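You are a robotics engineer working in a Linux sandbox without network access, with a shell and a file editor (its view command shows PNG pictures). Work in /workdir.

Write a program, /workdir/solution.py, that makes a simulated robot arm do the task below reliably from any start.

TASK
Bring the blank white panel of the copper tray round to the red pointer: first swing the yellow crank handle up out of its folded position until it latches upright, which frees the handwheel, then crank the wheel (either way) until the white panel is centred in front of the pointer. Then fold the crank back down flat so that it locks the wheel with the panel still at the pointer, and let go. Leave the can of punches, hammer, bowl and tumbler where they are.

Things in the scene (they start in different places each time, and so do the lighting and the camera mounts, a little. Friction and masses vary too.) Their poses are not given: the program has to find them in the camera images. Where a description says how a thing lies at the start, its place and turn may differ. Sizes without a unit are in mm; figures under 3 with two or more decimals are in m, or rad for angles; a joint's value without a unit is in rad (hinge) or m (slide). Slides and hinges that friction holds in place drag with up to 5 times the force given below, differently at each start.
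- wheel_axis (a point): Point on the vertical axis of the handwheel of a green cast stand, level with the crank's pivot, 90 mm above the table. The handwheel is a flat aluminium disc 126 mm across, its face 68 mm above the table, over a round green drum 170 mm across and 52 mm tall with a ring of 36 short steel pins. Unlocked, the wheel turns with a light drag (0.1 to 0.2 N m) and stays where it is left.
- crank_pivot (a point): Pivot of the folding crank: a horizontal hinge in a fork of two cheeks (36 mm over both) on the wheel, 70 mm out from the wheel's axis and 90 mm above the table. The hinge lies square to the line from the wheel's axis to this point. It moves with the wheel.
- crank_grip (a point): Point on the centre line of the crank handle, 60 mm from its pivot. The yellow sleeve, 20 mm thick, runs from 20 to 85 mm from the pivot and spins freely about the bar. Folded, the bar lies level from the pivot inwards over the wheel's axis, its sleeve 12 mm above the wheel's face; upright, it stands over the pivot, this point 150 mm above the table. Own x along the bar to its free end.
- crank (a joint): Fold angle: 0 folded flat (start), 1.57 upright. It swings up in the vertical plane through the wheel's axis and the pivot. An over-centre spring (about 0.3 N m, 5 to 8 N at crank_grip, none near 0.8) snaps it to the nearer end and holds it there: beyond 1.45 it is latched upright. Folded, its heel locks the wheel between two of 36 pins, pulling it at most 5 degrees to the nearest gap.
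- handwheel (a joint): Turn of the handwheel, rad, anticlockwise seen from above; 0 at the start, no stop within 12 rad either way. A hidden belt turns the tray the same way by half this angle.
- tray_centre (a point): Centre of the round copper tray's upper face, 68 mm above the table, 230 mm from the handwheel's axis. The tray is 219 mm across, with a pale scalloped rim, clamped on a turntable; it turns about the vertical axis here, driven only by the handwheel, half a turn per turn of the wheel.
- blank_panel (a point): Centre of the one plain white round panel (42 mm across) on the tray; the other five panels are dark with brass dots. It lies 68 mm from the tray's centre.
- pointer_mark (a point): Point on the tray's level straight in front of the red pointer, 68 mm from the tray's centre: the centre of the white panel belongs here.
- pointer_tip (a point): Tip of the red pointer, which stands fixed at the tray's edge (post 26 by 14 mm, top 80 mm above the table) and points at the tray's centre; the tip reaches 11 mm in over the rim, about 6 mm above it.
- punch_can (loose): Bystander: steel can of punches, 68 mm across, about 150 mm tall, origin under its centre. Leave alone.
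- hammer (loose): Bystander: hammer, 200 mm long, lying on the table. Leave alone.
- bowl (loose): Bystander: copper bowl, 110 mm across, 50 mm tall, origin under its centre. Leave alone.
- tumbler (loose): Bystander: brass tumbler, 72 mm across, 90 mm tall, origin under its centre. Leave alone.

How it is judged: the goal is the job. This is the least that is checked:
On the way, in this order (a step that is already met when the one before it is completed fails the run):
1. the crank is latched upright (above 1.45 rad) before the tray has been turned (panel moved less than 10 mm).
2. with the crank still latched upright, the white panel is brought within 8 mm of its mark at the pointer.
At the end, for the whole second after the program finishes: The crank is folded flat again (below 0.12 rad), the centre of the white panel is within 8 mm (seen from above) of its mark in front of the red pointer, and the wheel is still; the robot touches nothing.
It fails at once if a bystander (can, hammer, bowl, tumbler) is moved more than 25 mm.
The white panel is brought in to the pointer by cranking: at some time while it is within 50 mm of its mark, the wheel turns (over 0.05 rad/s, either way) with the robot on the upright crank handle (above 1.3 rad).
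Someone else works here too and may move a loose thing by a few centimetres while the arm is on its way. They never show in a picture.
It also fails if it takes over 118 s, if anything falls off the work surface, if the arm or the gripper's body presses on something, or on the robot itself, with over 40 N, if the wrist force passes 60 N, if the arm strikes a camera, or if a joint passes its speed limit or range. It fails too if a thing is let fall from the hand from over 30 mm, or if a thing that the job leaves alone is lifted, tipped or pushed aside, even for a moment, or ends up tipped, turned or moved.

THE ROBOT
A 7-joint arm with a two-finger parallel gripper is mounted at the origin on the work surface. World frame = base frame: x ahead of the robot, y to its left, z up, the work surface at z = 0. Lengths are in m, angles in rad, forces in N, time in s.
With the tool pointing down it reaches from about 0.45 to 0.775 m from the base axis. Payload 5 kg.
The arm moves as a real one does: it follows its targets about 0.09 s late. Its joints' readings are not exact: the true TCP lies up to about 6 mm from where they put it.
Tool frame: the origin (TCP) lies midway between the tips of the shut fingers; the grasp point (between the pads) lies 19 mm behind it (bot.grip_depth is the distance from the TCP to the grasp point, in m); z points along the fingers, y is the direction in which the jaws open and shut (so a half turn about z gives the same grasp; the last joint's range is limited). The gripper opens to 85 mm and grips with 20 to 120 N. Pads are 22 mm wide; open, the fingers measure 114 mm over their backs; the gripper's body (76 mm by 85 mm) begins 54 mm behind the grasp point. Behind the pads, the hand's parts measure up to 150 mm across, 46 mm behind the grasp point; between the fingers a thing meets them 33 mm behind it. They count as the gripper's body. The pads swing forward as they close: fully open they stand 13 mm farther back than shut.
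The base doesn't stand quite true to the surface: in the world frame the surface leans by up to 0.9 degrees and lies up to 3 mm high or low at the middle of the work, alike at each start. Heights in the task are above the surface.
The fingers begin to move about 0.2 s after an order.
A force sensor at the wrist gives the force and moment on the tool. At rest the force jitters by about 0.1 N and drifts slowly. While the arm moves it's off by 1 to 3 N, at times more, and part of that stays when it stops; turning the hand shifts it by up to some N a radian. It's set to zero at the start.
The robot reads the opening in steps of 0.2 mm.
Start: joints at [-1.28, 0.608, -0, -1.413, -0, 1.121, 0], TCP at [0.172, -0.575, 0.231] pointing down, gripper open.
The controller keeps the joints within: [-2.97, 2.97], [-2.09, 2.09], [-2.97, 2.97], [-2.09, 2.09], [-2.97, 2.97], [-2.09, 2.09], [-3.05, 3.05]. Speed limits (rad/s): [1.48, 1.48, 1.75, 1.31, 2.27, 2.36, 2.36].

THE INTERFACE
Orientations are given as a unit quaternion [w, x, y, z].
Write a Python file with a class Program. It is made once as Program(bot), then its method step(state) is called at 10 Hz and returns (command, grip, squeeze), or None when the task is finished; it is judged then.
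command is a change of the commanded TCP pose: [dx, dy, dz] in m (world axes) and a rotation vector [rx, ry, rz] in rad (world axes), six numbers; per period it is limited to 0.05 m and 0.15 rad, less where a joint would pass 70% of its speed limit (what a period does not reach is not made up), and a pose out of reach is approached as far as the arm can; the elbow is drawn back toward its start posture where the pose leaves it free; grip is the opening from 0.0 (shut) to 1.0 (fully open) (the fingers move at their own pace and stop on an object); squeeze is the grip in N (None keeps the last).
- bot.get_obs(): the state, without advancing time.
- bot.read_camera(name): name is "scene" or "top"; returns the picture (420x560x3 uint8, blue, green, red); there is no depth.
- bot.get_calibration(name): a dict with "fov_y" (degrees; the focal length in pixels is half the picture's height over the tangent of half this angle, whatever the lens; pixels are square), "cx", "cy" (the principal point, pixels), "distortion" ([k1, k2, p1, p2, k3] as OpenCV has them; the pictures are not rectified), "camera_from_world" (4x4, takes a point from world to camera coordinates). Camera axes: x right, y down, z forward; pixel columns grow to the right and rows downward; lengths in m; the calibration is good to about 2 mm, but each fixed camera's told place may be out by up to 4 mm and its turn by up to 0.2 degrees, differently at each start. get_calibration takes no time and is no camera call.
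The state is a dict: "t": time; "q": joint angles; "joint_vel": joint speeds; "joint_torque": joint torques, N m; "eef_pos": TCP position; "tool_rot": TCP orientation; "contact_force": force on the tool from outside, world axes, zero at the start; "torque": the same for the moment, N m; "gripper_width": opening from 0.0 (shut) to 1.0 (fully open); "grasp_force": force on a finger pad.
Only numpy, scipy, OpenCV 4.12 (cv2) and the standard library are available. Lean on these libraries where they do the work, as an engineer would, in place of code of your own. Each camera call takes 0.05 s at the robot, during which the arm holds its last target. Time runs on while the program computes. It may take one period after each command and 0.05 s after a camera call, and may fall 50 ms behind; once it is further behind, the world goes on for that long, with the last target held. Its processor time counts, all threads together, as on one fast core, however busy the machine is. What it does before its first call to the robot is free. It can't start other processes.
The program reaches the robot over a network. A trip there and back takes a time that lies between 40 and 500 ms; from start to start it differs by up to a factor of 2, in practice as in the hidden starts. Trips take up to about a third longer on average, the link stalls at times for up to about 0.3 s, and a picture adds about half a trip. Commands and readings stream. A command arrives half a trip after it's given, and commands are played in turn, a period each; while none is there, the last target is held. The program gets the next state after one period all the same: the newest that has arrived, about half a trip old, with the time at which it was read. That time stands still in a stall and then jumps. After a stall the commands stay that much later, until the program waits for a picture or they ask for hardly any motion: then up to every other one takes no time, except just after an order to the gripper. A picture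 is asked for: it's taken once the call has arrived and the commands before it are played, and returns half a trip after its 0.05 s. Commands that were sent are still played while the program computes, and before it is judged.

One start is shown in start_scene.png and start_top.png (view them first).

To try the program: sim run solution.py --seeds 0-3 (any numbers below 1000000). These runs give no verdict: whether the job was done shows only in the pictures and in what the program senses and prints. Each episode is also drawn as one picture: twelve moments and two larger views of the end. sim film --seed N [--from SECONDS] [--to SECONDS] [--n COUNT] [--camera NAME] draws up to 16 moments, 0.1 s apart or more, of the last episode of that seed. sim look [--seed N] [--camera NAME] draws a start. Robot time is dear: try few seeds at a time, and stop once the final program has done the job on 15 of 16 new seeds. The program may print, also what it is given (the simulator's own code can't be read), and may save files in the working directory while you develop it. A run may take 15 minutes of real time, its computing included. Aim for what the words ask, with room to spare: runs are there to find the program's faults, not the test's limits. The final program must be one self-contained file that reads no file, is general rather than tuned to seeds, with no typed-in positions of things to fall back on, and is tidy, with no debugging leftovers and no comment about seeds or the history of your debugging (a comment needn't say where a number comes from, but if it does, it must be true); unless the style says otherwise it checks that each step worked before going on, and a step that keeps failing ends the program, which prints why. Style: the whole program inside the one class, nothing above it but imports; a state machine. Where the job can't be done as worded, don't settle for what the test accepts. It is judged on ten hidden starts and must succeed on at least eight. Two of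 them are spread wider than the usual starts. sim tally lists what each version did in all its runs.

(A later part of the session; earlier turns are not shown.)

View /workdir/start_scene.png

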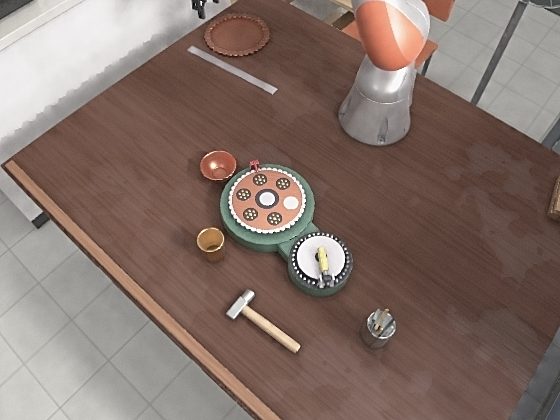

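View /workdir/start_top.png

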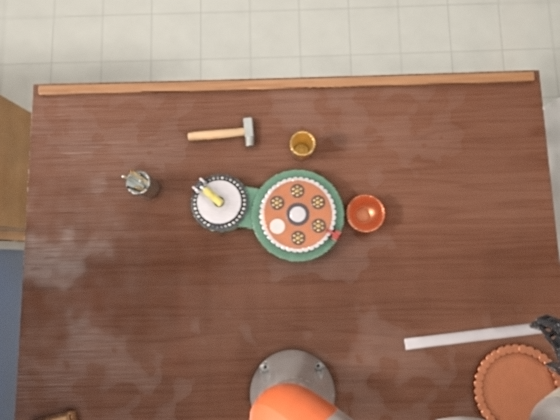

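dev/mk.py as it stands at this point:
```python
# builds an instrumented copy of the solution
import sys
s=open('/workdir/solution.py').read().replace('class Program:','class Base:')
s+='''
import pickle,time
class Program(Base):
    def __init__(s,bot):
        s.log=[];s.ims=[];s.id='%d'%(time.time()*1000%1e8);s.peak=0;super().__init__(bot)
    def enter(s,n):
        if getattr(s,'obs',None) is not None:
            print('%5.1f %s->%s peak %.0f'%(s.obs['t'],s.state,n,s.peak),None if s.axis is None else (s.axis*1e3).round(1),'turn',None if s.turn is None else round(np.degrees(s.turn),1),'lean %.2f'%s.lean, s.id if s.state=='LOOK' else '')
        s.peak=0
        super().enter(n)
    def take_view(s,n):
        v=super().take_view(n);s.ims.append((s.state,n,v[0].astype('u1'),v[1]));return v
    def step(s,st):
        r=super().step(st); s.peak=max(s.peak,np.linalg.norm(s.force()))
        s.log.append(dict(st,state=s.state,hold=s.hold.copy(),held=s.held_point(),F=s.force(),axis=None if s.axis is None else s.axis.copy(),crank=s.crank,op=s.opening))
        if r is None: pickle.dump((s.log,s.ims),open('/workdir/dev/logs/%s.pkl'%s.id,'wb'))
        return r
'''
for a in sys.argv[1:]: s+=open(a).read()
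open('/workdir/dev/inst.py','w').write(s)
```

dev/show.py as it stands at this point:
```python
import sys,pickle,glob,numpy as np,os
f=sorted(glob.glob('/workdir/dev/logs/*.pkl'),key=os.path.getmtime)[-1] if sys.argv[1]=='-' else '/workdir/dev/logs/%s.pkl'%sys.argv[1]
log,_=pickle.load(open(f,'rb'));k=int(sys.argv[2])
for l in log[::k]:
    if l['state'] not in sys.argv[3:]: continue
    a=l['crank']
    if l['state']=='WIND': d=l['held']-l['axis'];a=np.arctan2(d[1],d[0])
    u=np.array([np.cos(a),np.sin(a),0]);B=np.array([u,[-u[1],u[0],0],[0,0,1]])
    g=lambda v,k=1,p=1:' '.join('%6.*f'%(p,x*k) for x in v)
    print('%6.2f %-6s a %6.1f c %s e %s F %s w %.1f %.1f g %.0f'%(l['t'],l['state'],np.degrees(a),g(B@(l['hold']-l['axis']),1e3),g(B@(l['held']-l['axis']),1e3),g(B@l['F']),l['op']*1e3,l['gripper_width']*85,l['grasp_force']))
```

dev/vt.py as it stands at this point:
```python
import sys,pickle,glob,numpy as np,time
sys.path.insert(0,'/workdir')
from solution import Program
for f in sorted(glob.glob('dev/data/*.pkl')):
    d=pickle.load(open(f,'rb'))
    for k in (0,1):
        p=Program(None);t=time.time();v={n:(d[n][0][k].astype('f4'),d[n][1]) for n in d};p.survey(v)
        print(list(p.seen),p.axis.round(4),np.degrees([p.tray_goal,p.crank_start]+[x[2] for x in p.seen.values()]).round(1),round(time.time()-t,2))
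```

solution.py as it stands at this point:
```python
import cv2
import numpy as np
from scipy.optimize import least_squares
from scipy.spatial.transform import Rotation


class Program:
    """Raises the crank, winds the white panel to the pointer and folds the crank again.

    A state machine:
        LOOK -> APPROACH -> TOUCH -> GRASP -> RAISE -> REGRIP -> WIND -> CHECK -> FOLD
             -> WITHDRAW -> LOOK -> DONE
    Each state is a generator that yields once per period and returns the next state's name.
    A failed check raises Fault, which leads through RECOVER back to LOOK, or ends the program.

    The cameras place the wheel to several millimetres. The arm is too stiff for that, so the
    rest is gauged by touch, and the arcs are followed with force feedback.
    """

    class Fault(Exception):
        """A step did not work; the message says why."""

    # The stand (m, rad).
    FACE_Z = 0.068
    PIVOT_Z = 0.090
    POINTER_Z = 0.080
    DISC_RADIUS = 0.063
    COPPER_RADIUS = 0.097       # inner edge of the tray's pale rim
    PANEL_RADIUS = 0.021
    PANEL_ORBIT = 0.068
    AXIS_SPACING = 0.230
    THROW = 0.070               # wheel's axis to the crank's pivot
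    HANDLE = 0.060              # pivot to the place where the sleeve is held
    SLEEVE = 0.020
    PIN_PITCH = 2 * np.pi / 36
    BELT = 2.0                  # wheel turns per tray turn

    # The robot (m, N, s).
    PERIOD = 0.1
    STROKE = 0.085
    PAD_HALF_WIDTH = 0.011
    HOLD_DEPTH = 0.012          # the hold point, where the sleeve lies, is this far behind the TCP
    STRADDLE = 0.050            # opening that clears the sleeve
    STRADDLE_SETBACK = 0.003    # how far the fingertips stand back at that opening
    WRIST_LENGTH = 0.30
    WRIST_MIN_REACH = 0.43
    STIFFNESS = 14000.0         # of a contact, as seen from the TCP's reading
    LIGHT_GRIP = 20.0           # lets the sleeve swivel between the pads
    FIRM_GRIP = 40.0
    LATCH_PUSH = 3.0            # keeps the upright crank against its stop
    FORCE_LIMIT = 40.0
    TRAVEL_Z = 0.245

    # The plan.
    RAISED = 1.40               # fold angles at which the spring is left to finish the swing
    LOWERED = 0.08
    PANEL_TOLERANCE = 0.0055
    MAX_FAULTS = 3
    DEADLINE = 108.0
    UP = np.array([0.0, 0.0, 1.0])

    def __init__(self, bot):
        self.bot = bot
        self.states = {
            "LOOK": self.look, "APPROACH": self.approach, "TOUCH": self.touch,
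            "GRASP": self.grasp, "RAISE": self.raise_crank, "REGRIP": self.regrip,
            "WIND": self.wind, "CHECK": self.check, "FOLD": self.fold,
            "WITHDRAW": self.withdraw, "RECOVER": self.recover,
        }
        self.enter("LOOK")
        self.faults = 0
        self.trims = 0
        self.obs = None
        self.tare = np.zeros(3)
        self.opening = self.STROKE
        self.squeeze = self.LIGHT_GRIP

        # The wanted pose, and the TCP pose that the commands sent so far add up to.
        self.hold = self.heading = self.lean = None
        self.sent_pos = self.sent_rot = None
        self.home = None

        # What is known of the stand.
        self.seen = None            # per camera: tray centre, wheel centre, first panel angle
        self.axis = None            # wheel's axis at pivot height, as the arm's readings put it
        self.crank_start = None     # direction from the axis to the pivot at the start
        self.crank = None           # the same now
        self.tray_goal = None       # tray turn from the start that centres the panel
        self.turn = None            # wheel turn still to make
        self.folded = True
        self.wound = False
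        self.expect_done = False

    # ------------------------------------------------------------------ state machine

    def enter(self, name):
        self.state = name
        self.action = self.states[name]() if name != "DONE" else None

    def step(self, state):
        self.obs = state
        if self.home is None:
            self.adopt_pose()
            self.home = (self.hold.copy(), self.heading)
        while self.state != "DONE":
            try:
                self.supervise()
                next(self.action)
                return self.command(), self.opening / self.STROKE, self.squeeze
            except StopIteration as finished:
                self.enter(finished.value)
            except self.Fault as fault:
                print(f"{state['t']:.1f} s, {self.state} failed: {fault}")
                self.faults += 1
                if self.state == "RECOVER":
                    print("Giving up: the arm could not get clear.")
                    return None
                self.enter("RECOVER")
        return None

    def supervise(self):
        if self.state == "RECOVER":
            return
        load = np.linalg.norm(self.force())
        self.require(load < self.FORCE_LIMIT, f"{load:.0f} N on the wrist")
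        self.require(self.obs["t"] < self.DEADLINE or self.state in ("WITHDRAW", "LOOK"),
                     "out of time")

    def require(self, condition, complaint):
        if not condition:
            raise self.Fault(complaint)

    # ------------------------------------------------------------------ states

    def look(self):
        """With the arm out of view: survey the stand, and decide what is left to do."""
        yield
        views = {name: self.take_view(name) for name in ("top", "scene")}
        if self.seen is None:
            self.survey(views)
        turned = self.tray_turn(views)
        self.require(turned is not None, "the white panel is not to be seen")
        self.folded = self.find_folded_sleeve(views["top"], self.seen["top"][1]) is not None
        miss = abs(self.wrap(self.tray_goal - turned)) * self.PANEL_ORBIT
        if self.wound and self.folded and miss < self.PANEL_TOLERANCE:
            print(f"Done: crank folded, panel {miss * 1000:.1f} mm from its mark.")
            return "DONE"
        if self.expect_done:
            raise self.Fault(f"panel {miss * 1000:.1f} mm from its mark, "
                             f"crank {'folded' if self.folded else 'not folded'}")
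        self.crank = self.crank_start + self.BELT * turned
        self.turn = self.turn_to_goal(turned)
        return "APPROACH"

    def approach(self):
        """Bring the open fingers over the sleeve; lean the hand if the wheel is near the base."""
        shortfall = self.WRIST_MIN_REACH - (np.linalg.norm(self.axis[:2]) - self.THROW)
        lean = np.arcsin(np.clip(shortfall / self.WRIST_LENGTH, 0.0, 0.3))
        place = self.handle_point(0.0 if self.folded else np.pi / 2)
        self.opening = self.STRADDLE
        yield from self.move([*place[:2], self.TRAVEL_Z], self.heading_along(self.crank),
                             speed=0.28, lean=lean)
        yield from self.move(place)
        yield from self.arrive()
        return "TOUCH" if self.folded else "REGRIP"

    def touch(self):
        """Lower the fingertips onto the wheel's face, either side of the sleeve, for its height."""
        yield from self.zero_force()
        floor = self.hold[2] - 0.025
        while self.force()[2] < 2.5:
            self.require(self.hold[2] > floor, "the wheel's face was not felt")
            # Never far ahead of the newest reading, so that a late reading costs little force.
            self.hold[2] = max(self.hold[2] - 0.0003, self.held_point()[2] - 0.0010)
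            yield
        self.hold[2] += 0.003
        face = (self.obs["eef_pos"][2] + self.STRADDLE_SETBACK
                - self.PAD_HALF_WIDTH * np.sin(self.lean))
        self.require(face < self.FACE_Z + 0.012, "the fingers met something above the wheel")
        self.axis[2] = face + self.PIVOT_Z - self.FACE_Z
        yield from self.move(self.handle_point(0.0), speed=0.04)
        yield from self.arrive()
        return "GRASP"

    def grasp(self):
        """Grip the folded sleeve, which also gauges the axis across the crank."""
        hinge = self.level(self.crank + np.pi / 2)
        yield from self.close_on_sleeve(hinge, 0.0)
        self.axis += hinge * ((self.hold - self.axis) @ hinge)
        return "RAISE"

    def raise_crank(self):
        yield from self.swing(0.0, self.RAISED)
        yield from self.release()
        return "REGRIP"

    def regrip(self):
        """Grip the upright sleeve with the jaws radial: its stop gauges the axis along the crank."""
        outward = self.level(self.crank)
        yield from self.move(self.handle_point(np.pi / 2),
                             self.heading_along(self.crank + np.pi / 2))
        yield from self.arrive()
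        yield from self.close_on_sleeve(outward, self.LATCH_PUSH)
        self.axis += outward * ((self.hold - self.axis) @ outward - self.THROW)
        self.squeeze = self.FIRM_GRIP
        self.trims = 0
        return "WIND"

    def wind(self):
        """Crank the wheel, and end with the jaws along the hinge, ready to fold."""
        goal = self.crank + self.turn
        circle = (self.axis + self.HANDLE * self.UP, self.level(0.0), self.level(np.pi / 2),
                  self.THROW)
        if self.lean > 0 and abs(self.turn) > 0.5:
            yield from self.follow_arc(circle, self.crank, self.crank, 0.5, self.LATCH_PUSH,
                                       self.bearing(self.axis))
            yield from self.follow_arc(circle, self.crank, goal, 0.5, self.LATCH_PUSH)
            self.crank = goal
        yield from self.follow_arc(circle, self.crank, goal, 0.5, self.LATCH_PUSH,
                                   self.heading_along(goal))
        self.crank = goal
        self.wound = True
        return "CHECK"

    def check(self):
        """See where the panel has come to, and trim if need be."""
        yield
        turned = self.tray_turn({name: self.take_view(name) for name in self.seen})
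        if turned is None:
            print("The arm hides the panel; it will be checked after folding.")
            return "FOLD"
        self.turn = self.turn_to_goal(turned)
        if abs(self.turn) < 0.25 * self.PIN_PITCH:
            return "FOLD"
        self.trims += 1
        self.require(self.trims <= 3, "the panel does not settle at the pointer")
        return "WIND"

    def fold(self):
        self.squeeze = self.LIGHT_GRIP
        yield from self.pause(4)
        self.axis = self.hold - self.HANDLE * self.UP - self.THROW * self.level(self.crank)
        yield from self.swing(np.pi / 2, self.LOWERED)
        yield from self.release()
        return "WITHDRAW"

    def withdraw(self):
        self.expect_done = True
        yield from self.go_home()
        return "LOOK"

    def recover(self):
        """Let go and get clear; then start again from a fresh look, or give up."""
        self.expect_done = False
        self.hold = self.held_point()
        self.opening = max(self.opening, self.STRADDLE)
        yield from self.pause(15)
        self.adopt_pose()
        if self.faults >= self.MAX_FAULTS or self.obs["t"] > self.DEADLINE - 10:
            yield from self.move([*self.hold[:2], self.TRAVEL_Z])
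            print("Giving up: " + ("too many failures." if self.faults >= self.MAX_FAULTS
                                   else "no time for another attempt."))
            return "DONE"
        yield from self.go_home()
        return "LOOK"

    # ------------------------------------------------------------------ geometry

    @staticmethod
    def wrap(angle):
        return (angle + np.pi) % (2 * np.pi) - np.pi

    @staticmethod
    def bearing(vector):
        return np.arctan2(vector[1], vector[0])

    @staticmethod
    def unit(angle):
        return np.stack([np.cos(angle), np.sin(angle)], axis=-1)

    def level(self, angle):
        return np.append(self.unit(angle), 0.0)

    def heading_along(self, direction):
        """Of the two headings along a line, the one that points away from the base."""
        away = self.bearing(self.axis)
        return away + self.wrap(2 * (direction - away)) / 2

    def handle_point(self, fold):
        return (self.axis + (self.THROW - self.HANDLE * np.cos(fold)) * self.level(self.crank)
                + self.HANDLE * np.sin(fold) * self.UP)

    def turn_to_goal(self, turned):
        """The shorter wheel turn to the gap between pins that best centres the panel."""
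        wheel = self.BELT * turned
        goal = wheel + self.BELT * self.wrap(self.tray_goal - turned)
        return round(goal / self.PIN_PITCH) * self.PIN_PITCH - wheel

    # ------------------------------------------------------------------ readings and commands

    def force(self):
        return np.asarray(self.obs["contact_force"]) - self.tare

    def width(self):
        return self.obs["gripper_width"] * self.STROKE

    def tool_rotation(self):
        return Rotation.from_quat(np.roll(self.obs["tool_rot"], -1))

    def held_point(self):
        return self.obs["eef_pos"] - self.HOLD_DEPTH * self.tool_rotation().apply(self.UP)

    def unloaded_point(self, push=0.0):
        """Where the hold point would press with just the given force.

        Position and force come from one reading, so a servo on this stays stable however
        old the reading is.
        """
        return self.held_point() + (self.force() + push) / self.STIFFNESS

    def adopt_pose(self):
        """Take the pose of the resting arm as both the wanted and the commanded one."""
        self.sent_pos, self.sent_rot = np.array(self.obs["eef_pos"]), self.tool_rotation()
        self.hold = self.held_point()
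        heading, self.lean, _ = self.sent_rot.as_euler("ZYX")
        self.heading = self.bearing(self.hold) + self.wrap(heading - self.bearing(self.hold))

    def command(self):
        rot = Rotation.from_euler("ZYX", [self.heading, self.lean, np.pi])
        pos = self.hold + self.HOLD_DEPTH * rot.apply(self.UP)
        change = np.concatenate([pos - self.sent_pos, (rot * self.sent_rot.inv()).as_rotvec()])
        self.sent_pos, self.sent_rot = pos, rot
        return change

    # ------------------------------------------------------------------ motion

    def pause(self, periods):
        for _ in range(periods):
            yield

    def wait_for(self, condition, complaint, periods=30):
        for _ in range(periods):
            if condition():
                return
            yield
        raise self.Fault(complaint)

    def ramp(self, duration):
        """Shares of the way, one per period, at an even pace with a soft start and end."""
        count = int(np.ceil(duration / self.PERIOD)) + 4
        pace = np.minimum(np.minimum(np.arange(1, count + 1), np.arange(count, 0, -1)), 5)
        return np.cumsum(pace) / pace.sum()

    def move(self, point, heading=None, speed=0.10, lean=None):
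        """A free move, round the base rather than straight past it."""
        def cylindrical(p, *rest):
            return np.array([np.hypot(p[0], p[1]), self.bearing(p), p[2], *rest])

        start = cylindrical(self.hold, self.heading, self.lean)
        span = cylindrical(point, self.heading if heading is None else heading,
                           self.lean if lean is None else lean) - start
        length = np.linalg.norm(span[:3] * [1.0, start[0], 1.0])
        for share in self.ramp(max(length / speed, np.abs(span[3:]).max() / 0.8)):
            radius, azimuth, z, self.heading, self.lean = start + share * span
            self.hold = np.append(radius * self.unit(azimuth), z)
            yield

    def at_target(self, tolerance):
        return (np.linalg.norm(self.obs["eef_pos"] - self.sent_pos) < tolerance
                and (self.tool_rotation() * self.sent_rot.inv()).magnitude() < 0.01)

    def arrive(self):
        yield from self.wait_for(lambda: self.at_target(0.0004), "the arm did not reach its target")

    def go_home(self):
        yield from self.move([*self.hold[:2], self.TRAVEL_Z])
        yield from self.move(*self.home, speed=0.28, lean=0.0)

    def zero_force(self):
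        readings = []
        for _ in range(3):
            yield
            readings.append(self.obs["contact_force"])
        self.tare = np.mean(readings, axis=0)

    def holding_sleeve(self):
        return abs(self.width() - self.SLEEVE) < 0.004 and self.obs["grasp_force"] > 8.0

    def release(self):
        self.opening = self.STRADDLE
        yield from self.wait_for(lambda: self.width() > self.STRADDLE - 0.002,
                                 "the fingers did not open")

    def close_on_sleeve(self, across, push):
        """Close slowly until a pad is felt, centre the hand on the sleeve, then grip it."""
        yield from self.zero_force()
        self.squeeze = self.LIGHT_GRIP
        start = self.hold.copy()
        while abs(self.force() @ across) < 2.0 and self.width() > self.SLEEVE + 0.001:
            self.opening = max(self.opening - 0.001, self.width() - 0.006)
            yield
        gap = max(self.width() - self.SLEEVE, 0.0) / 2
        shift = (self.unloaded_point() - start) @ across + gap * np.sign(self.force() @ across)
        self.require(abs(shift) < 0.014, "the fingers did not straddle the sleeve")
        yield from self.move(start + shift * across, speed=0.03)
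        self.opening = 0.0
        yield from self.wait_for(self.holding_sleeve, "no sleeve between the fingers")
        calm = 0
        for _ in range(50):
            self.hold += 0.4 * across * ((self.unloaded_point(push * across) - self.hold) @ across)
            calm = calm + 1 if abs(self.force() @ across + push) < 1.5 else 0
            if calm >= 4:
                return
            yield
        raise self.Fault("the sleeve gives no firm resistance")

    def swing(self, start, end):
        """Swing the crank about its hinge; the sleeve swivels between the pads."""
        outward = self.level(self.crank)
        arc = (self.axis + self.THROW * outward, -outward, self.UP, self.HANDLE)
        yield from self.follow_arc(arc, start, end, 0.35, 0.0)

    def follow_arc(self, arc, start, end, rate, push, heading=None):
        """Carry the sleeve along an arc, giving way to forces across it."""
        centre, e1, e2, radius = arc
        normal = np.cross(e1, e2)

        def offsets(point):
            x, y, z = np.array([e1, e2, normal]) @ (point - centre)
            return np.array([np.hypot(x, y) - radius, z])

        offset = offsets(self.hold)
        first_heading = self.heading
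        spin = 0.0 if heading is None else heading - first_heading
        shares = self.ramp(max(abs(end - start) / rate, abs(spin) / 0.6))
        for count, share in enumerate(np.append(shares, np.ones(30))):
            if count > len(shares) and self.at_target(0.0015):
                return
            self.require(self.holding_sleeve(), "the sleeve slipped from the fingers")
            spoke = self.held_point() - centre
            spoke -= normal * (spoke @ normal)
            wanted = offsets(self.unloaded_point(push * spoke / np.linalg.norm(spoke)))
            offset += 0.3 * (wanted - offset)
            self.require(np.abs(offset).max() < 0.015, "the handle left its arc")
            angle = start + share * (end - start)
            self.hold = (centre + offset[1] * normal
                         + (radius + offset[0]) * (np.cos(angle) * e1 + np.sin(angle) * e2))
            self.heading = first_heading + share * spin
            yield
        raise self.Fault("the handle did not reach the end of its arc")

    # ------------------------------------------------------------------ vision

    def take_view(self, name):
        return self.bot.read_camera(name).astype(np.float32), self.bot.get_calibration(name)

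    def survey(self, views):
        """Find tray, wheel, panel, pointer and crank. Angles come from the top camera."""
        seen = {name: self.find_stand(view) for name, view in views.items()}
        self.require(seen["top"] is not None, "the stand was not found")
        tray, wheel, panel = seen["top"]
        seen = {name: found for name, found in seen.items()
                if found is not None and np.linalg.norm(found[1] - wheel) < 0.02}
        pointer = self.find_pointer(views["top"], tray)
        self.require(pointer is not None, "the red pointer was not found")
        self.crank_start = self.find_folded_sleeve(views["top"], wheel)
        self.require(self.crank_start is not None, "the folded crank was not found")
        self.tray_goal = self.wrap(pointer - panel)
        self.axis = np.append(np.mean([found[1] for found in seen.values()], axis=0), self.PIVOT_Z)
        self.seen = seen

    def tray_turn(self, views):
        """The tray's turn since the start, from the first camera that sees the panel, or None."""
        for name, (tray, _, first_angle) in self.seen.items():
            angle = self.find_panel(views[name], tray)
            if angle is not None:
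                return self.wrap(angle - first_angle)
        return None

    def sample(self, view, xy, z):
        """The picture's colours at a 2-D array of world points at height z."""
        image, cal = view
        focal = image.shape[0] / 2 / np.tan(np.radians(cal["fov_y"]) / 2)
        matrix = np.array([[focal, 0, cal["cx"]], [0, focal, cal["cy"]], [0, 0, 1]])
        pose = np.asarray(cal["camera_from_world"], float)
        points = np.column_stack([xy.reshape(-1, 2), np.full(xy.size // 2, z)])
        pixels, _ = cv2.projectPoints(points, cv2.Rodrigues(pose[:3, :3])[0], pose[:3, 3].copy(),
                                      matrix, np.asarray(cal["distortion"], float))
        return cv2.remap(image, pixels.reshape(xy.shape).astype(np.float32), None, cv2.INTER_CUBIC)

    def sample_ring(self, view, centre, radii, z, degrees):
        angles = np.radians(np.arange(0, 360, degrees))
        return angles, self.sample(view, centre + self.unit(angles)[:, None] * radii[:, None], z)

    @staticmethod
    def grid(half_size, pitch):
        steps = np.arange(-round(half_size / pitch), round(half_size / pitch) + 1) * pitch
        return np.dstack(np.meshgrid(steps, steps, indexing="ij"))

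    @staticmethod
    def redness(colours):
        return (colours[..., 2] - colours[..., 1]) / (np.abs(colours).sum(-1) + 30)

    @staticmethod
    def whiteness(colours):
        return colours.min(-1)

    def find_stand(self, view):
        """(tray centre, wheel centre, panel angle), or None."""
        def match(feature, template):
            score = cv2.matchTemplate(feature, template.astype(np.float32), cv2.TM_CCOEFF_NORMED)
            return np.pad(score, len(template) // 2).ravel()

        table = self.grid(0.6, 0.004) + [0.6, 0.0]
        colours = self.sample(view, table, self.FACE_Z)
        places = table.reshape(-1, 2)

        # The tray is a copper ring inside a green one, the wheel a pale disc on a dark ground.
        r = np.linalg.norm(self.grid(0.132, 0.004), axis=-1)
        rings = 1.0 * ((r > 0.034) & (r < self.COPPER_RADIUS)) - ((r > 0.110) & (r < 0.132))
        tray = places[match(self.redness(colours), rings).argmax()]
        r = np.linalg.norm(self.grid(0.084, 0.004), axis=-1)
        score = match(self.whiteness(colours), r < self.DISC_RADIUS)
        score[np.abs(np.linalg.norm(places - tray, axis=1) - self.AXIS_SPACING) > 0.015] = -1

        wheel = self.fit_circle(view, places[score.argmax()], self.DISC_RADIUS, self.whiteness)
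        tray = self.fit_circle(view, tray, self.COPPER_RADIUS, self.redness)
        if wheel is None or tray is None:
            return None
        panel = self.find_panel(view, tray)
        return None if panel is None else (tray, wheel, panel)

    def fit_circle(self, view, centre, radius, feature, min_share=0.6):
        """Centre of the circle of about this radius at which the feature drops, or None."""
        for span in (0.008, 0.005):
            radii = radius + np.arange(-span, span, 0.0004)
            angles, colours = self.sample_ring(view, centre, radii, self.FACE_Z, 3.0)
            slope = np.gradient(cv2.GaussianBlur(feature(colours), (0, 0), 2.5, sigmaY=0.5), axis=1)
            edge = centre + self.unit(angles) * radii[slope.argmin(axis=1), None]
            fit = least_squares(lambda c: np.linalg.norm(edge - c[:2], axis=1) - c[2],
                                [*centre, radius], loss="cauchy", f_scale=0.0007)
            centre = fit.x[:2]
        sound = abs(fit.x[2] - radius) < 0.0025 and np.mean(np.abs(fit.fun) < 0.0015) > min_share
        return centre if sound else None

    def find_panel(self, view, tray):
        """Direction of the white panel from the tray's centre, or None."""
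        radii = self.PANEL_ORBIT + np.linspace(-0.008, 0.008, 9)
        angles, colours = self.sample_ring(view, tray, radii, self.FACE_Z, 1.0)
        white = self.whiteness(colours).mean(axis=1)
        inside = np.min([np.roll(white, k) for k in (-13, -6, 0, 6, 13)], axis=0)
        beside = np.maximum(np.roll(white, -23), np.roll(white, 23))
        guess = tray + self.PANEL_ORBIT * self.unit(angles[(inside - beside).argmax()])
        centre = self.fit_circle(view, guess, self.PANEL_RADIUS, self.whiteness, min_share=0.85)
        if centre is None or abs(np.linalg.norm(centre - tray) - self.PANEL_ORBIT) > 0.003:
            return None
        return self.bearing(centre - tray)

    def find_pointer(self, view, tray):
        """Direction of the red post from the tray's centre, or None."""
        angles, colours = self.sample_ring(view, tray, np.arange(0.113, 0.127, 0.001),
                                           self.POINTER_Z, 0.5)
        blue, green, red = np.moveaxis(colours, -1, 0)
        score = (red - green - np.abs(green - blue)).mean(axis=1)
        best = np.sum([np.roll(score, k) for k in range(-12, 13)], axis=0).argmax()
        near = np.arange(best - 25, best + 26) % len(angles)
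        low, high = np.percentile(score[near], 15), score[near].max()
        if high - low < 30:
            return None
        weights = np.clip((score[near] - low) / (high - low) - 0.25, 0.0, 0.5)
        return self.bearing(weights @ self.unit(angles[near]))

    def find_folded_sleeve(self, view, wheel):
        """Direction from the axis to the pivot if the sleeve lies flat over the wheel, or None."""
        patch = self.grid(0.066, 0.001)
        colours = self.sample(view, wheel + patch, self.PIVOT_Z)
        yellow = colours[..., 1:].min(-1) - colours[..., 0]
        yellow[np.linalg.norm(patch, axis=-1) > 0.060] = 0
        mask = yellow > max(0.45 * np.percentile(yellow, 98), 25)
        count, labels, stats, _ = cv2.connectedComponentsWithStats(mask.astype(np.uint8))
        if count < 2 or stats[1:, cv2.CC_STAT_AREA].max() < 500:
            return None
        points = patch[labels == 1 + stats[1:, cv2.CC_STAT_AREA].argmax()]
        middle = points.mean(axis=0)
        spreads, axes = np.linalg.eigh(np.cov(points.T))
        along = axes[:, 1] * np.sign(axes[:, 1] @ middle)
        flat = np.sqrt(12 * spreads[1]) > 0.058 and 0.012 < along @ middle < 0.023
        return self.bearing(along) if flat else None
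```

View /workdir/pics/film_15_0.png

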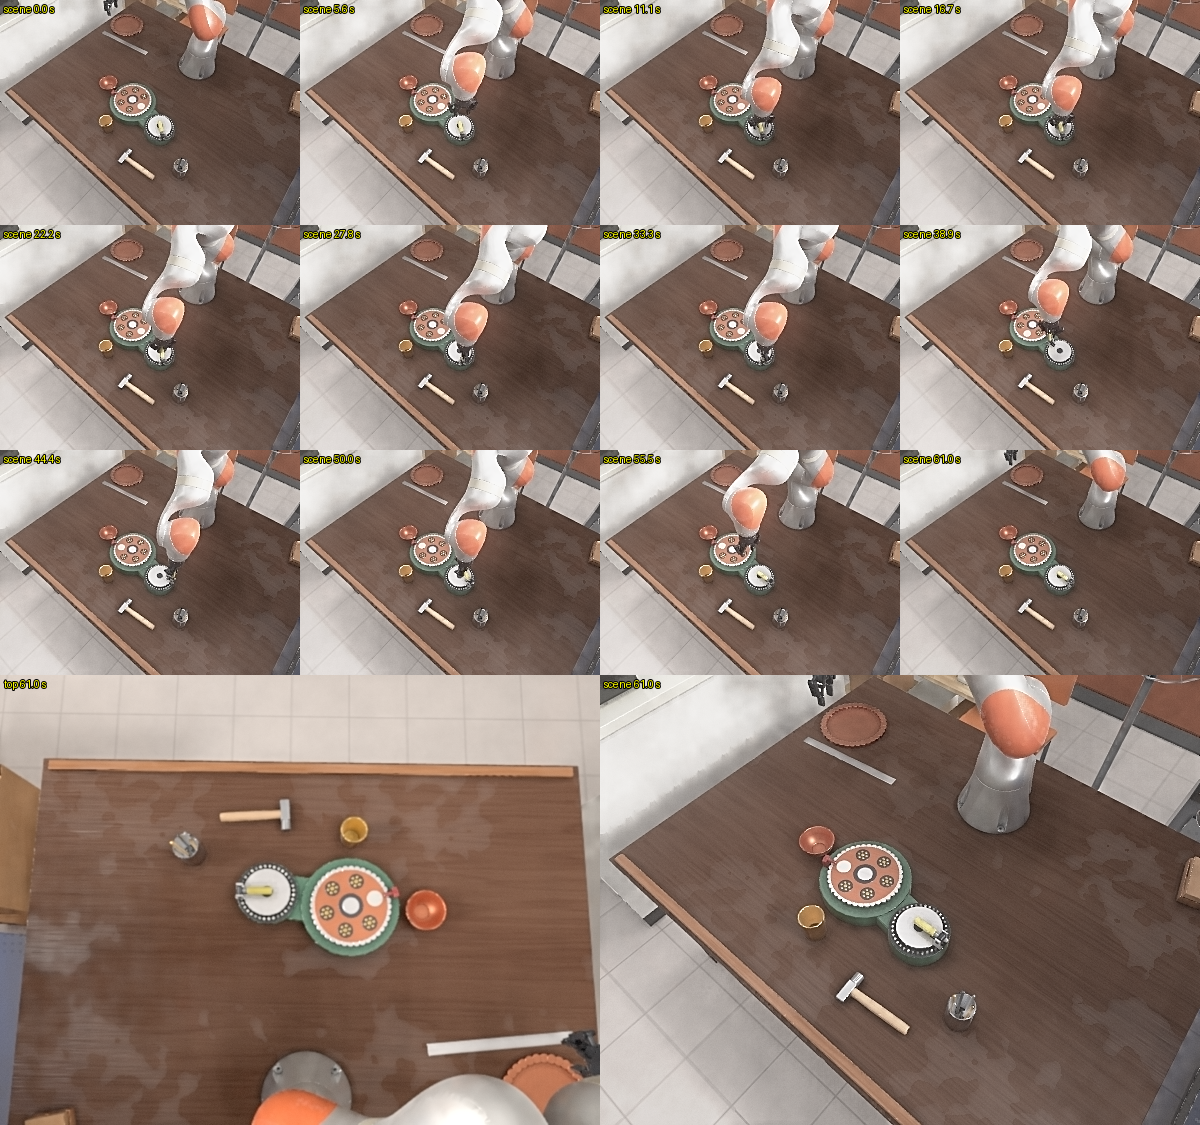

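```bash
cd /workdir; python3 - <<'E'
s=open('/workdir/solution.py').read()
s=s.replace('''        self.squeeze = self.LIGHT_GRIP
        yield from self.pause(4)
''','''        """Swing the crank down. A grip only eases if the fingers open and close again."""
        yield from self.release(self.SLEEVE + 0.006)
        self.opening, self.squeeze = 0.0, self.LIGHT_GRIP
        yield from self.wait_for(self.holding_sleeve, "no sleeve between the fingers")
''')
s=s.replace('''    def release(self):
        self.opening = self.STRADDLE
        yield from self.wait_for(lambda: self.width() > self.STRADDLE - 0.002,
                                 "the fingers did not open")''','''    def release(self, opening):
        self.opening = opening
        yield from self.wait_for(lambda: self.width() > opening - 0.002, "the fingers did not open")''')
s=s.replace("self.release()","self.release(self.STRADDLE)")
open('/workdir/solution.py','w').write(s)
E
python3 dev/mk.py; sim run dev/inst.py --seeds 6,1,10
```

```text
seed 6: ran (60.24 s, 0.16 s of it while the program computed)
  peaks (forces smoothed over 0.04 s; joint_speed as a share of its limit): {'wrist_N': 21.71, 'joint_speed': 0.37}
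  printed:
      0.0 LOOK->APPROACH peak 0 [458.1  54.5  90. ] turn 270.0 lean 0.00 17292247
      6.8 APPROACH->TOUCH peak 3 [458.1  54.5  90. ] turn 270.0 lean 0.13 
     13.8 TOUCH->GRASP peak 19 [458.1  54.5  91.7] turn 270.0 lean 0.13 
     18.9 GRASP->RAISE peak 9 [457.2  54.9  91.7] turn 270.0 lean 0.13 
     24.4 RAISE->REGRIP peak 11 [457.2  54.9  91.7] turn 270.0 lean 0.13 
     32.3 REGRIP->WIND peak 10 [456.9  54.1  91.7] turn 270.0 lean 0.13 
     45.7 WIND->CHECK peak 5 [456.9  54.1  91.7] turn 270.0 lean 0.13 
     45.9 CHECK->FOLD peak 2 [456.9  54.1  91.7] turn 1.2 lean 0.13 
     53.3 FOLD->WITHDRAW peak 16 [457.8  53.7  91.5] turn 1.2 lean 0.13 
     58.0 WITHDRAW->LOOK peak 3 [457.8  53.7  91.5] turn 1.2 lean 0.00 
    Done: crank folded, panel 0.7 mm from its mark.
     58.1 LOOK->DONE peak 2 [457.8  53.7  91.5] turn 1.2 lean 0.00 17292247
seed 1: ran (69.45 s, 0.11 s of it while the program computed)
  peaks (forces smoothed over 0.04 s; joint_speed as a share of its limit): {'wrist_N': 30.76, 'joint_speed': 0.36}
  printed:
      0.0 LOOK->APPROACH peak 0 [428.5 257.   90. ] turn 330.0 lean 0.00 17292262
      8.0 APPROACH->TOUCH peak 4 [428.5 257.   90. ] turn 330.0 lean 0.00 
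     15.2 TOUCH->GRASP peak 31 [428.5 257.   93.7] turn 330.0 lean 0.00 
     20.5 GRASP->RAISE peak 11 [426.9 257.1  93.7] turn 330.0 lean 0.00 
     26.2 RAISE->REGRIP peak 12 [426.9 257.1  93.7] turn 330.0 lean 0.00 
     34.7 REGRIP->WIND peak 24 [426.6 253.1  93.7] turn 330.0 lean 0.00 
     50.8 WIND->CHECK peak 6 [426.6 253.1  93.7] turn 330.0 lean 0.00 
     50.8 CHECK->WIND peak 3 [426.6 253.1  93.7] turn -2.8 lean 0.00 
     52.9 WIND->CHECK peak 3 [426.6 253.1  93.7] turn -2.8 lean 0.00 
     53.0 CHECK->FOLD peak 4 [426.6 253.1  93.7] turn -0.6 lean 0.00 
     61.2 FOLD->WITHDRAW peak 17 [426.7 253.2  94. ] turn -0.6 lean 0.00 
     66.8 WITHDRAW->LOOK peak 2 [426.7 253.2  94. ] turn -0.6 lean 0.00 
    Done: crank folded, panel 3.9 mm from its mark.
     66.9 LOOK->DONE peak 1 [426.7 253.2  94. ] turn -0.6 lean 0.00 17292262
seed 10: ran (64.33 s, 0.16 s of it while the program computed)
  peaks (forces smoothed over 0.04 s; joint_speed as a share of its limit): {'wrist_N': 25.67, 'joint_speed': 0.33}
  printed:
      0.0 LOOK->APPROACH peak 0 [541.2 122.8  90. ] turn -260.0 lean 0.00 17292243
      7.8 APPROACH->TOUCH peak 6 [541.2 122.8  90. ] turn -260.0 lean 0.00 
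     16.9 TOUCH->GRASP peak 26 [541.2 122.8  92.8] turn -260.0 lean 0.00 
     22.9 GRASP->RAISE peak 16 [543.2 119.3  92.8] turn -260.0 lean 0.00 
     28.8 RAISE->REGRIP peak 13 [543.2 119.3  92.8] turn -260.0 lean 0.00 
     37.3 REGRIP->WIND peak 17 [541.9 118.6  92.8] turn -260.0 lean 0.00 
     47.3 WIND->CHECK peak 9 [541.9 118.6  92.8] turn -260.0 lean 0.00 
     47.4 CHECK->FOLD peak 5 [541.9 118.6  92.8] turn 0.7 lean 0.00 
     56.2 FOLD->WITHDRAW peak 15 [542.1 118.4  93.1] turn 0.7 lean 0.00 
     61.5 WITHDRAW->LOOK peak 2 [542.1 118.4  93.1] turn 0.7 lean 0.00 
    Done: crank folded, panel 1.6 mm from its mark.
     61.6 LOOK->DONE peak 1 [542.1 118.4  93.1] turn 0.7 lean 0.00 17292243
seed 1 drawn, picture: /workdir/pics/film_18_1.png
seed 6 drawn, picture: /workdir/pics/film_18_6.png
seed 10 drawn, picture: /workdir/pics/film_18_10.png
3 run
```

```bash
cd /workdir; cat > dev/ang.py <<'E'
import sys,pickle,glob,numpy as np,cv2
sys.path.insert(0,'/workdir')
from solution import Program
D=np.degrees
for i in sys.argv[1:]:
    log,ims=pickle.load(open('/workdir/dev/logs/%s.pkl'%i,'rb'))
    p=Program(None);V=[(s,{n:(im.astype('f4'),c) for s,n,im,c in ims[k:k+2]}) for k in range(0,len(ims),2) for s in [ims[k][0]]]
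    p.survey(V[0][1]);print(i,'goal wheel %.1f'%(2*D(p.tray_goal)))
    for s,v in V[1:]:
        o=[]
        for n,(t,w,a0) in p.seen.items():
            a=p.find_panel(v[n],t);o.append(None if a is None else round(2*D(p.wrap(a-a0)),1))
        c=p.find_folded_sleeve(v['top'],p.seen['top'][1])
        print('  ',s,o,None if c is None else round(D(c-p.crank_start)%360,1))
E
python3 dev/ang.py 17221887 17292247 17292262 17292243; python3 dev/show.py 17292262 3 REGRIP FOLD
```

```text
17221887 goal wheel -319.4
   CHECK [np.float64(-319.7), np.float64(-323.1)] None
   LOOK [np.float64(-318.5), np.float64(-322.0)] 40.0
17292247 goal wheel 270.7
   CHECK [np.float64(268.8), np.float64(266.8)] None
   LOOK [np.float64(269.5), np.float64(267.3)] 269.4
17292262 goal wheel 326.0
   CHECK [np.float64(332.8), np.float64(330.9)] None
   CHECK [np.float64(330.6), np.float64(327.8)] None
   LOOK [np.float64(332.6), np.float64(330.6)] 330.3
17292243 goal wheel -262.1
   CHECK [np.float64(-260.7), np.float64(-262.8)] None
   LOOK [np.float64(-259.3), np.float64(-261.0)] 100.4
 26.16 REGRIP a   85.8 c   59.9    0.1   58.9 e   59.8    0.1   58.9 F   -0.3   -0.2    0.4 w 50.0 48.4 g 0
 26.46 REGRIP a   85.8 c   60.9    0.1   59.0 e   59.8    0.1   58.9 F   -0.3   -0.3    0.3 w 50.0 50.0 g 0
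 26.77 REGRIP a   85.8 c   62.4    0.0   59.2 e   60.0    0.1   58.9 F   -0.3    0.0    0.9 w 50.0 50.0 g 0
 26.97 REGRIP a   85.8 c   63.9    0.0   59.3 e   60.6    0.1   59.0 F    0.1    0.2    0.2 w 50.0 50.0 g 0
 27.37 REGRIP a   85.8 c   65.4    0.0   59.5 e   62.4    0.0   59.1 F    0.0    0.1    0.4 w 50.0 50.0 g 0
 27.67 REGRIP a   85.8 c   66.9    0.0   59.7 e   63.9    0.0   59.3 F   -0.2   -0.7    0.8 w 50.0 50.0 g 0
 27.94 REGRIP a   85.8 c   68.5   -0.0   59.8 e   65.3    0.0   59.5 F    0.2   -0.5    0.6 w 50.0 50.0 g 0
 28.26 REGRIP a   85.8 c   69.7   -0.0   60.0 e   66.9    0.0   59.7 F   -0.3   -0.2    0.6 w 50.0 50.0 g 0
 28.55 REGRIP a   85.8 c   70.0   -0.0   60.0 e   68.4    0.0   59.8 F   -0.7   -0.9    0.4 w 50.0 50.0 g 0
 28.82 REGRIP a   85.8 c   70.0   -0.0   60.0 e   69.5    0.0   59.9 F    0.0   -1.0    0.2 w 50.0 50.0 g 0
 29.17 REGRIP a   85.8 c   70.0   -0.0   60.0 e   70.0    0.0   60.0 F    0.2   -1.1    0.4 w 50.0 50.0 g 0
 29.44 REGRIP a   85.8 c   70.0   -0.0   60.0 e   70.0    0.0   60.0 F    0.1   -0.0   -0.1 w 48.0 50.0 g 0
 29.77 REGRIP a   85.8 c   70.0   -0.0   60.0 e   70.0    0.0   60.0 F    0.2    0.0   -0.0 w 45.0 50.0 g 0
 30.07 REGRIP a   85.8 c   70.0   -0.0   60.0 e   70.0    0.0   60.0 F   -0.1    0.0    0.1 w 43.0 49.0 g 0
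 30.36 REGRIP a   85.8 c   70.0   -0.0   60.0 e   70.0    0.0   60.0 F    0.2    0.1   -0.1 w 40.0 45.9 g 0
 30.66 REGRIP a   85.8 c   70.0   -0.0   60.0 e   70.0    0.0   60.0 F    0.0   -0.1   -0.1 w 38.1 44.1 g 0
 30.93 REGRIP a   85.8 c   70.0   -0.0   60.0 e   70.0    0.0   60.0 F    0.1   -0.1    0.0 w 35.1 41.0 g 0
 31.27 REGRIP a   85.8 c   70.0   -0.0   60.0 e   70.0    0.0   60.0 F    0.1   -0.0    0.0 w 32.2 38.2 g 0
 31.56 REGRIP a   85.8 c   70.0   -0.0   60.0 e   70.0    0.0   60.0 F    0.1   -0.2    0.2 w 30.2 36.1 g 0
 31.85 REGRIP a   85.8 c   70.0   -0.0   60.0 e   70.0    0.0   60.0 F    0.3    0.1    0.0 w 27.3 33.3 g 0
 32.13 REGRIP a   85.8 c   70.0   -0.0   60.0 e   70.0    0.0   60.0 F    0.1    0.0    0.2 w 25.2 31.2 g 0
 32.46 REGRIP a   85.8 c   70.0   -0.0   60.0 e   69.9   -0.0   60.0 F   -1.6    0.4    1.5 w 22.2 28.2 g 1
 32.73 REGRIP a   85.8 c   67.9   -0.0   60.0 e   69.5   -0.1   60.1 F   -8.0    0.5    6.9 w 22.2 26.3 g 4
 32.97 REGRIP a   85.8 c   65.8   -0.0   60.0 e   69.1   -0.1   60.1 F  -14.5    0.4   12.9 w 22.2 24.5 g 7
 33.36 REGRIP a   85.8 c   66.9   -0.0   60.0 e   67.4   -0.2   60.2 F   -6.8    0.2    7.3 w 0.0 22.2 g 3
 33.65 REGRIP a   85.8 c   66.5   -0.0   60.0 e   65.9   -0.0   60.0 F   -0.4    0.6    0.2 w 0.0 22.2 g 0
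 33.97 REGRIP a   85.8 c   66.1    0.0   60.0 e   66.3   -0.0   60.1 F   -9.5    0.8    7.8 w 0.0 19.4 g 25
 34.22 REGRIP a   85.8 c   65.9    0.0   60.0 e   66.2   -0.1   60.1 F   -6.7    0.9    6.8 w 0.0 19.4 g 25
 34.55 REGRIP a   85.8 c   65.9   -0.0   60.0 e   66.0   -0.1   60.1 F   -3.0    1.0    5.4 w 0.0 19.4 g 25
 54.17 FOLD   a  413.0 c   70.1    0.0   60.3 e   70.1    0.2   60.2 F   -1.2    2.8   -0.1 w 26.0 19.0 g 46
 54.45 FOLD   a  413.0 c   70.1    0.0   60.3 e   70.0    0.2   60.2 F   -1.5    2.4   -0.1 w 26.0 19.0 g 46
 54.75 FOLD   a  413.0 c   70.1    0.0   60.3 e   70.1    0.0   60.3 F   -0.2    0.9    0.1 w 0.0 25.9 g 0
 55.08 FOLD   a  413.0 c   70.1    0.0   60.3 e   70.1    0.0   60.3 F   -0.0    0.7    0.1 w 0.0 25.9 g 0
 55.38 FOLD   a  413.0 c   69.6    0.0   60.1 e   70.0    0.0   60.0 F   -0.3    1.5    2.3 w 0.0 19.4 g 26
 55.67 FOLD   a  413.0 c   65.8    0.1   60.0 e   70.0    0.1   60.1 F   -0.5    1.4    2.1 w 0.0 19.4 g 26
 55.98 FOLD   a  413.0 c   59.6    0.1   59.2 e   69.3    0.1   60.2 F    7.2    0.9   -4.0 w 0.0 19.4 g 25
 56.27 FOLD   a  413.0 c   53.6    0.1   57.6 e   65.4    0.1   60.1 F   10.9    0.4   -4.1 w 0.0 19.4 g 25
 56.58 FOLD   a  413.0 c   47.6    0.1   55.8 e   59.3    0.1   59.2 F   10.7    0.6    5.2 w 0.0 19.4 g 26
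 56.88 FOLD   a  413.0 c   41.8    0.1   53.5 e   53.2    0.0   57.8 F    9.3    1.2   11.3 w 0.0 19.4 g 27
 57.19 FOLD   a  413.0 c   36.3    0.1   50.5 e   47.0    0.0   55.8 F    8.5    1.7   10.1 w 0.0 19.4 g 27
 57.47 FOLD   a  413.0 c   31.0    0.1   46.9 e   42.0    0.0   53.7 F    5.8    1.3   12.8 w 0.0 19.4 g 27
 57.79 FOLD   a  413.0 c   26.1    0.1   42.8 e   35.9   -0.0   50.3 F    2.5    0.8   17.0 w 0.0 19.4 g 28
 58.09 FOLD   a  413.0 c   21.6    0.0   38.3 e   30.5   -0.1   46.6 F   -1.2    0.7   17.2 w 0.0 19.4 g 27
 58.34 FOLD   a  413.0 c   17.6    0.0   33.2 e   26.2   -0.1   43.1 F   -2.1    0.9   15.4 w 0.0 19.4 g 27
 58.68 FOLD   a  413.0 c   14.0   -0.0   27.8 e   21.2   -0.1   38.1 F   -5.7    0.0   15.1 w 0.0 19.4 g 27
 58.96 FOLD   a  413.0 c   11.0   -0.0   22.0 e   17.3   -0.1   33.4 F   -8.2    0.7   14.0 w 0.0 19.4 g 26
 59.28 FOLD   a  413.0 c    8.5   -0.0   15.9 e   13.2   -0.1   27.3 F   -9.6    0.9   12.3 w 0.0 19.4 g 25
 59.58 FOLD   a  413.0 c    6.5   -0.0    9.5 e   10.1   -0.1   21.6 F  -11.3    0.2    9.6 w 0.0 19.4 g 24
 59.87 FOLD   a  413.0 c    5.4   -0.0    5.6 e    7.5   -0.0   15.5 F  -12.0   -0.1    7.1 w 0.0 19.4 g 23
 60.12 FOLD   a  413.0 c    4.7   -0.0    5.2 e    5.7   -0.0   10.0 F  -13.2    0.0    5.0 w 0.0 19.4 g 22
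 60.40 FOLD   a  413.0 c    4.5   -0.0    5.3 e    4.7   -0.0    5.9 F  -11.0   -0.1    3.0 w 50.0 19.4 g 22
 60.78 FOLD   a  413.0 c    4.5   -0.0    5.3 e    4.2   -0.0    5.2 F   -3.4    0.5   -0.5 w 50.0 19.4 g 22
 61.06 FOLD   a  413.0 c    4.5   -0.0    5.3 e    4.5   -0.0    5.3 F   -0.7    0.6    0.3 w 50.0 44.9 g 0
```

```bash
cd /workdir; python3 - <<'E'
s=open('/workdir/solution.py').read()
s=s.replace('''        panel = self.find_panel(view, tray)
        return None if panel is None else (tray, wheel, panel)
''','''        panel = self.find_panel(view, tray)
        if panel is None:
            return None

        # The six panels lie flat on the tray, so they give its centre better than the rim does.
        spokes = self.PANEL_ORBIT * self.unit(panel + np.arange(6) * np.pi / 3)
        centres = [self.fit_circle(view, tray + spoke, self.PANEL_RADIUS,
                                   lambda c: -self.redness(c)) for spoke in spokes]
        pairs = [(a + b) / 2 for a, b in zip(centres[:3], centres[3:])
                 if a is not None and b is not None]
        if pairs:
            tray = np.mean(pairs, axis=0)
        panel = self.find_panel(view, tray)
        return None if panel is None else (tray, wheel, panel)
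''')
open('/workdir/solution.py','w').write(s)
open('/tmp/solution.py','w').write(s.replace("        if pairs:","        print(len(pairs),((np.array(pairs)-tray)*1e3).round(1).tolist())\n        if pairs:"))
E
python3 dev/ang.py 17221887 17292247 17292262 17292243; sed "s#'/workdir'#'/tmp'#;s/in (0,1)/in (0,)/" dev/vt.py > /tmp/vt.py; python3 /tmp/vt.py
```

```text
17221887 goal wheel -319.4
   CHECK [np.float64(-319.7), np.float64(-323.1)] None
   LOOK [np.float64(-318.5), np.float64(-322.0)] 40.0
17292247 goal wheel 270.7
   CHECK [np.float64(268.8), np.float64(266.8)] None
   LOOK [np.float64(269.5), np.float64(267.3)] 269.4
17292262 goal wheel 326.0
   CHECK [np.float64(332.8), np.float64(330.9)] None
   CHECK [np.float64(330.6), np.float64(327.8)] None
   LOOK [np.float64(332.6), np.float64(330.6)] 330.3
17292243 goal wheel -262.1
   CHECK [np.float64(-260.7), np.float64(-262.8)] None
   LOOK [np.float64(-259.3), np.float64(-261.0)] 100.4
Traceback (most recent call last):
  File "/tmp/vt.py", line 7, in <module>
    p=Program(None);t=time.time();v={n:(d[n][0][k].astype('f4'),d[n][1]) for n in d};p.survey(v)
                                                                                     ~~~~~~~~^^^
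  File "/tmp/solution.py", line 460, in survey
    seen = {name: self.find_stand(view) for name, view in views.items()}
                  ~~~~~~~~~~~~~~~^^^^^^
  File "/tmp/solution.py", line 541, in find_stand
    print(len(pairs),((np.array(pairs)-tray)*1e3).round(1).tolist())
                       ~~~~~~~~~~~~~~~^~~~~
ValueError: operands could not be broadcast together with shapes (0,) (2,)
```

```bash
cd /workdir; cat > /tmp/a.py <<'E'
import sys,pickle,glob,numpy as np,cv2
sys.path.insert(0,'/workdir')
from solution import Program
p=Program(None);rows=[]
for f in sorted(glob.glob('dev/data/*.pkl'))[:3]:
    d=pickle.load(open(f,'rb'));r=[]
    for n in d:
        v=(d[n][0][0].astype('f4'),d[n][1]);t,w,a=p.find_stand(v)
        c=p.sample(v,t+p.grid(.115,.0008),.068)
        r+=[np.clip(p.redness(c)*1000,0,255),np.clip(c[...,2],0,255)]
    rows.append(np.hstack(r))
cv2.imwrite('/tmp/z.png',np.vstack(rows))
E
python3 /tmp/a.py
```

View /tmp/z.png

```text
[ WARN:0@0.947] global loadsave.cpp:1063 imwrite_ Unsupported depth image for selected encoder is fallbacked to CV_8U.
```

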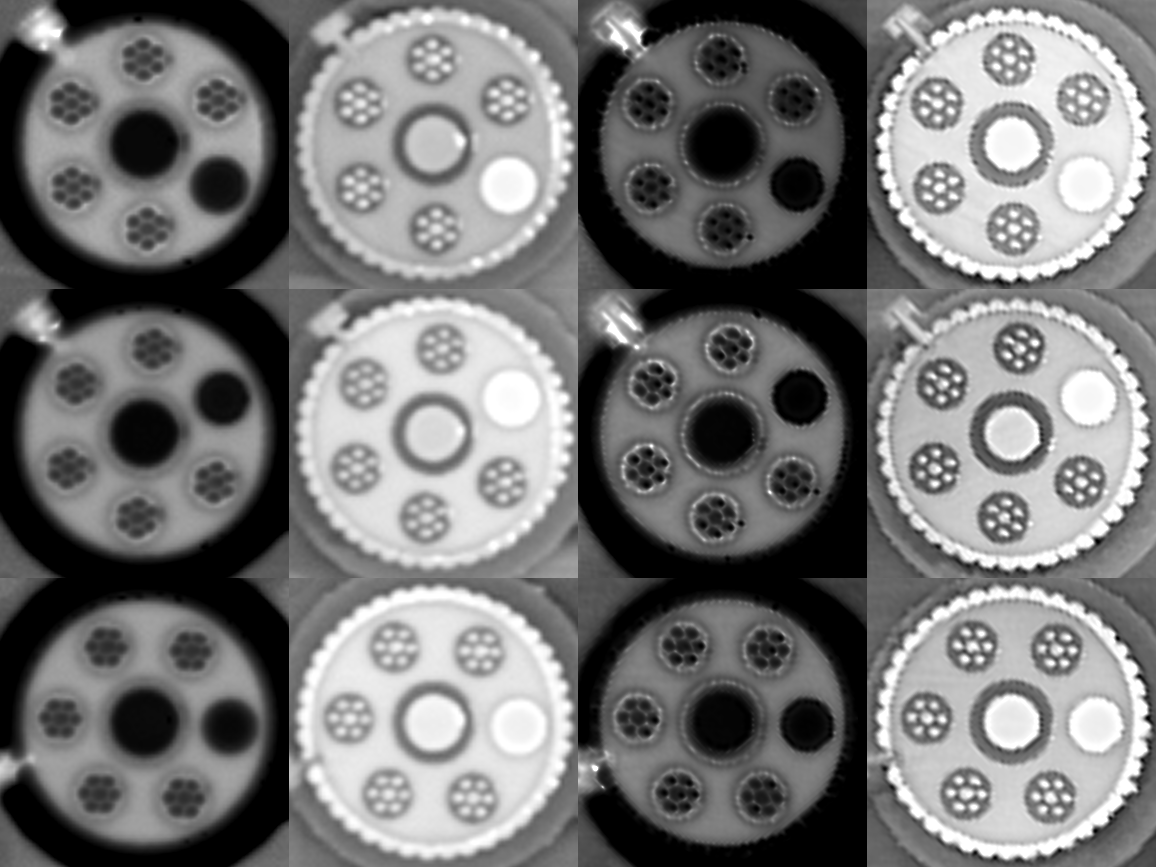

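```bash
cd /workdir; python3 - <<'E'
s=open('/workdir/solution.py').read()
a=s.index("        # The six panels lie flat");b=s.index("        if pairs:")
s=s[:a]+'''        # Opposite dark panels lie flat on the tray, so they give its centre better than the rim.
        pairs = []
        for spoke in self.PANEL_ORBIT * self.unit(panel + np.radians([60, 120])):
            pair = [self.fit_circle(view, guess, self.PANEL_RADIUS, self.darkness)
                    for guess in (tray + spoke, tray - spoke)]
            if all(centre is not None for centre in pair):
                pairs.append(np.mean(pair, axis=0))
'''+s[b:]
s=s.replace('''    def find_stand(''','''    @staticmethod
    def darkness(colours):
        return -colours[..., 2]

    def find_stand(''')
open('/workdir/solution.py','w').write(s)
open('/tmp/solution.py','w').write(s.replace("        if pairs:","        print(len(pairs),((np.array(pairs).reshape(-1,2)-tray)*1e3).round(1).tolist())\n        if pairs:"))
E
python3 dev/ang.py 17221887 17292247 17292262 17292243; python3 /tmp/vt.py
```

```text
17221887 goal wheel -320.3
   CHECK [np.float64(-320.8), np.float64(-321.8)] None
   LOOK [np.float64(-319.7), np.float64(-320.8)] 40.0
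17292247 goal wheel 270.6
   CHECK [np.float64(268.7), np.float64(267.5)] None
   LOOK [np.float64(269.4), np.float64(268.0)] 269.4
17292262 goal wheel 325.9
   CHECK [np.float64(332.7), np.float64(332.2)] None
   CHECK [np.float64(330.4), np.float64(329.2)] None
   LOOK [np.float64(332.6), np.float64(332.0)] 330.3
17292243 goal wheel -262.5
   CHECK [np.float64(-261.4), np.float64(-261.8)] None
   LOOK [np.float64(-260.0), np.float64(-260.0)] 100.4
2 [[-0.1, -0.1], [-0.1, 0.1]]
2 [[-0.3, -0.3], [-0.1, -0.3]]
['top', 'scene'] [0.554 0.122 0.09 ] [158.9  60.4  61.4  61.7] 0.17
2 [[0.2, 0.0], [-0.0, 0.0]]
2 [[-0.4, 0.0], [-0.4, -0.1]]
['top', 'scene'] [0.5577 0.1368 0.09  ] [108.6  50.6 114.1 114.5] 0.21
2 [[0.3, 0.3], [0.3, 0.2]]
2 [[-0.3, -0.0], [-0.4, -0.2]]
['top', 'scene'] [0.5496 0.1145 0.09  ] [-160.1   49.5   87.3   88.1] 0.22
2 [[0.2, -0.2], [0.1, -0.2]]
2 [[-0.4, -0.3], [-0.4, -0.2]]
['top', 'scene'] [0.4284 0.257  0.09  ] [163.1  85.8 123.1 123.7] 0.17
2 [[0.0, 0.2], [0.0, 0.0]]
2 [[-0.3, -0.2], [-0.3, -0.1]]
['top', 'scene'] [0.4581 0.0544 0.09  ] [135.2  66.  122.7 123.1] 0.16
2 [[0.2, 0.2], [0.2, 0.1]]
2 [[-0.3, -0.3], [-0.3, -0.4]]
['top', 'scene'] [0.5595 0.2109 0.09  ] [ 91.6  52.9 135.5 136.3] 0.16
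2 [[-0.1, 0.1], [0.0, 0.1]]
2 [[-0.1, -0.4], [0.1, -0.3]]
['top', 'scene'] [0.5007 0.061  0.09  ] [-170.9   47.2   17.2   17.7] 0.16
2 [[0.1, 0.3], [0.1, -0.0]]
2 [[-0.4, -0.4], [-0.3, -0.3]]
['top', 'scene'] [0.5593 0.1606 0.09  ] [175.9  45.  117.3 117.6] 0.16
2 [[0.4, -0.2], [0.4, -0.1]]
2 [[-0.2, -0.2], [-0.2, -0.0]]
['top', 'scene'] [0.531  0.1496 0.09  ] [-141.4   68.4   47.3   47.5] 0.16
2 [[-0.2, 0.4], [-0.3, 0.4]]
2 [[-0.3, -0.7], [-0.2, -0.7]]
['top', 'scene'] [0.5308 0.0081 0.09  ] [-67.   37.4   4.4   4.5] 0.16
2 [[0.3, 0.1], [0.3, 0.1]]
2 [[-0.6, -0.7], [-0.5, -0.4]]
['top', 'scene'] [0.5412 0.1228 0.09  ] [-131.2   30.4   52.2   52.2] 0.16
2 [[0.1, -0.4], [0.2, -0.2]]
2 [[-0.4, -0.7], [-0.2, -0.7]]
['top', 'scene'] [0.5955 0.018  0.09  ] [ 75.6  27.5 120.2 120.9] 0.16
```

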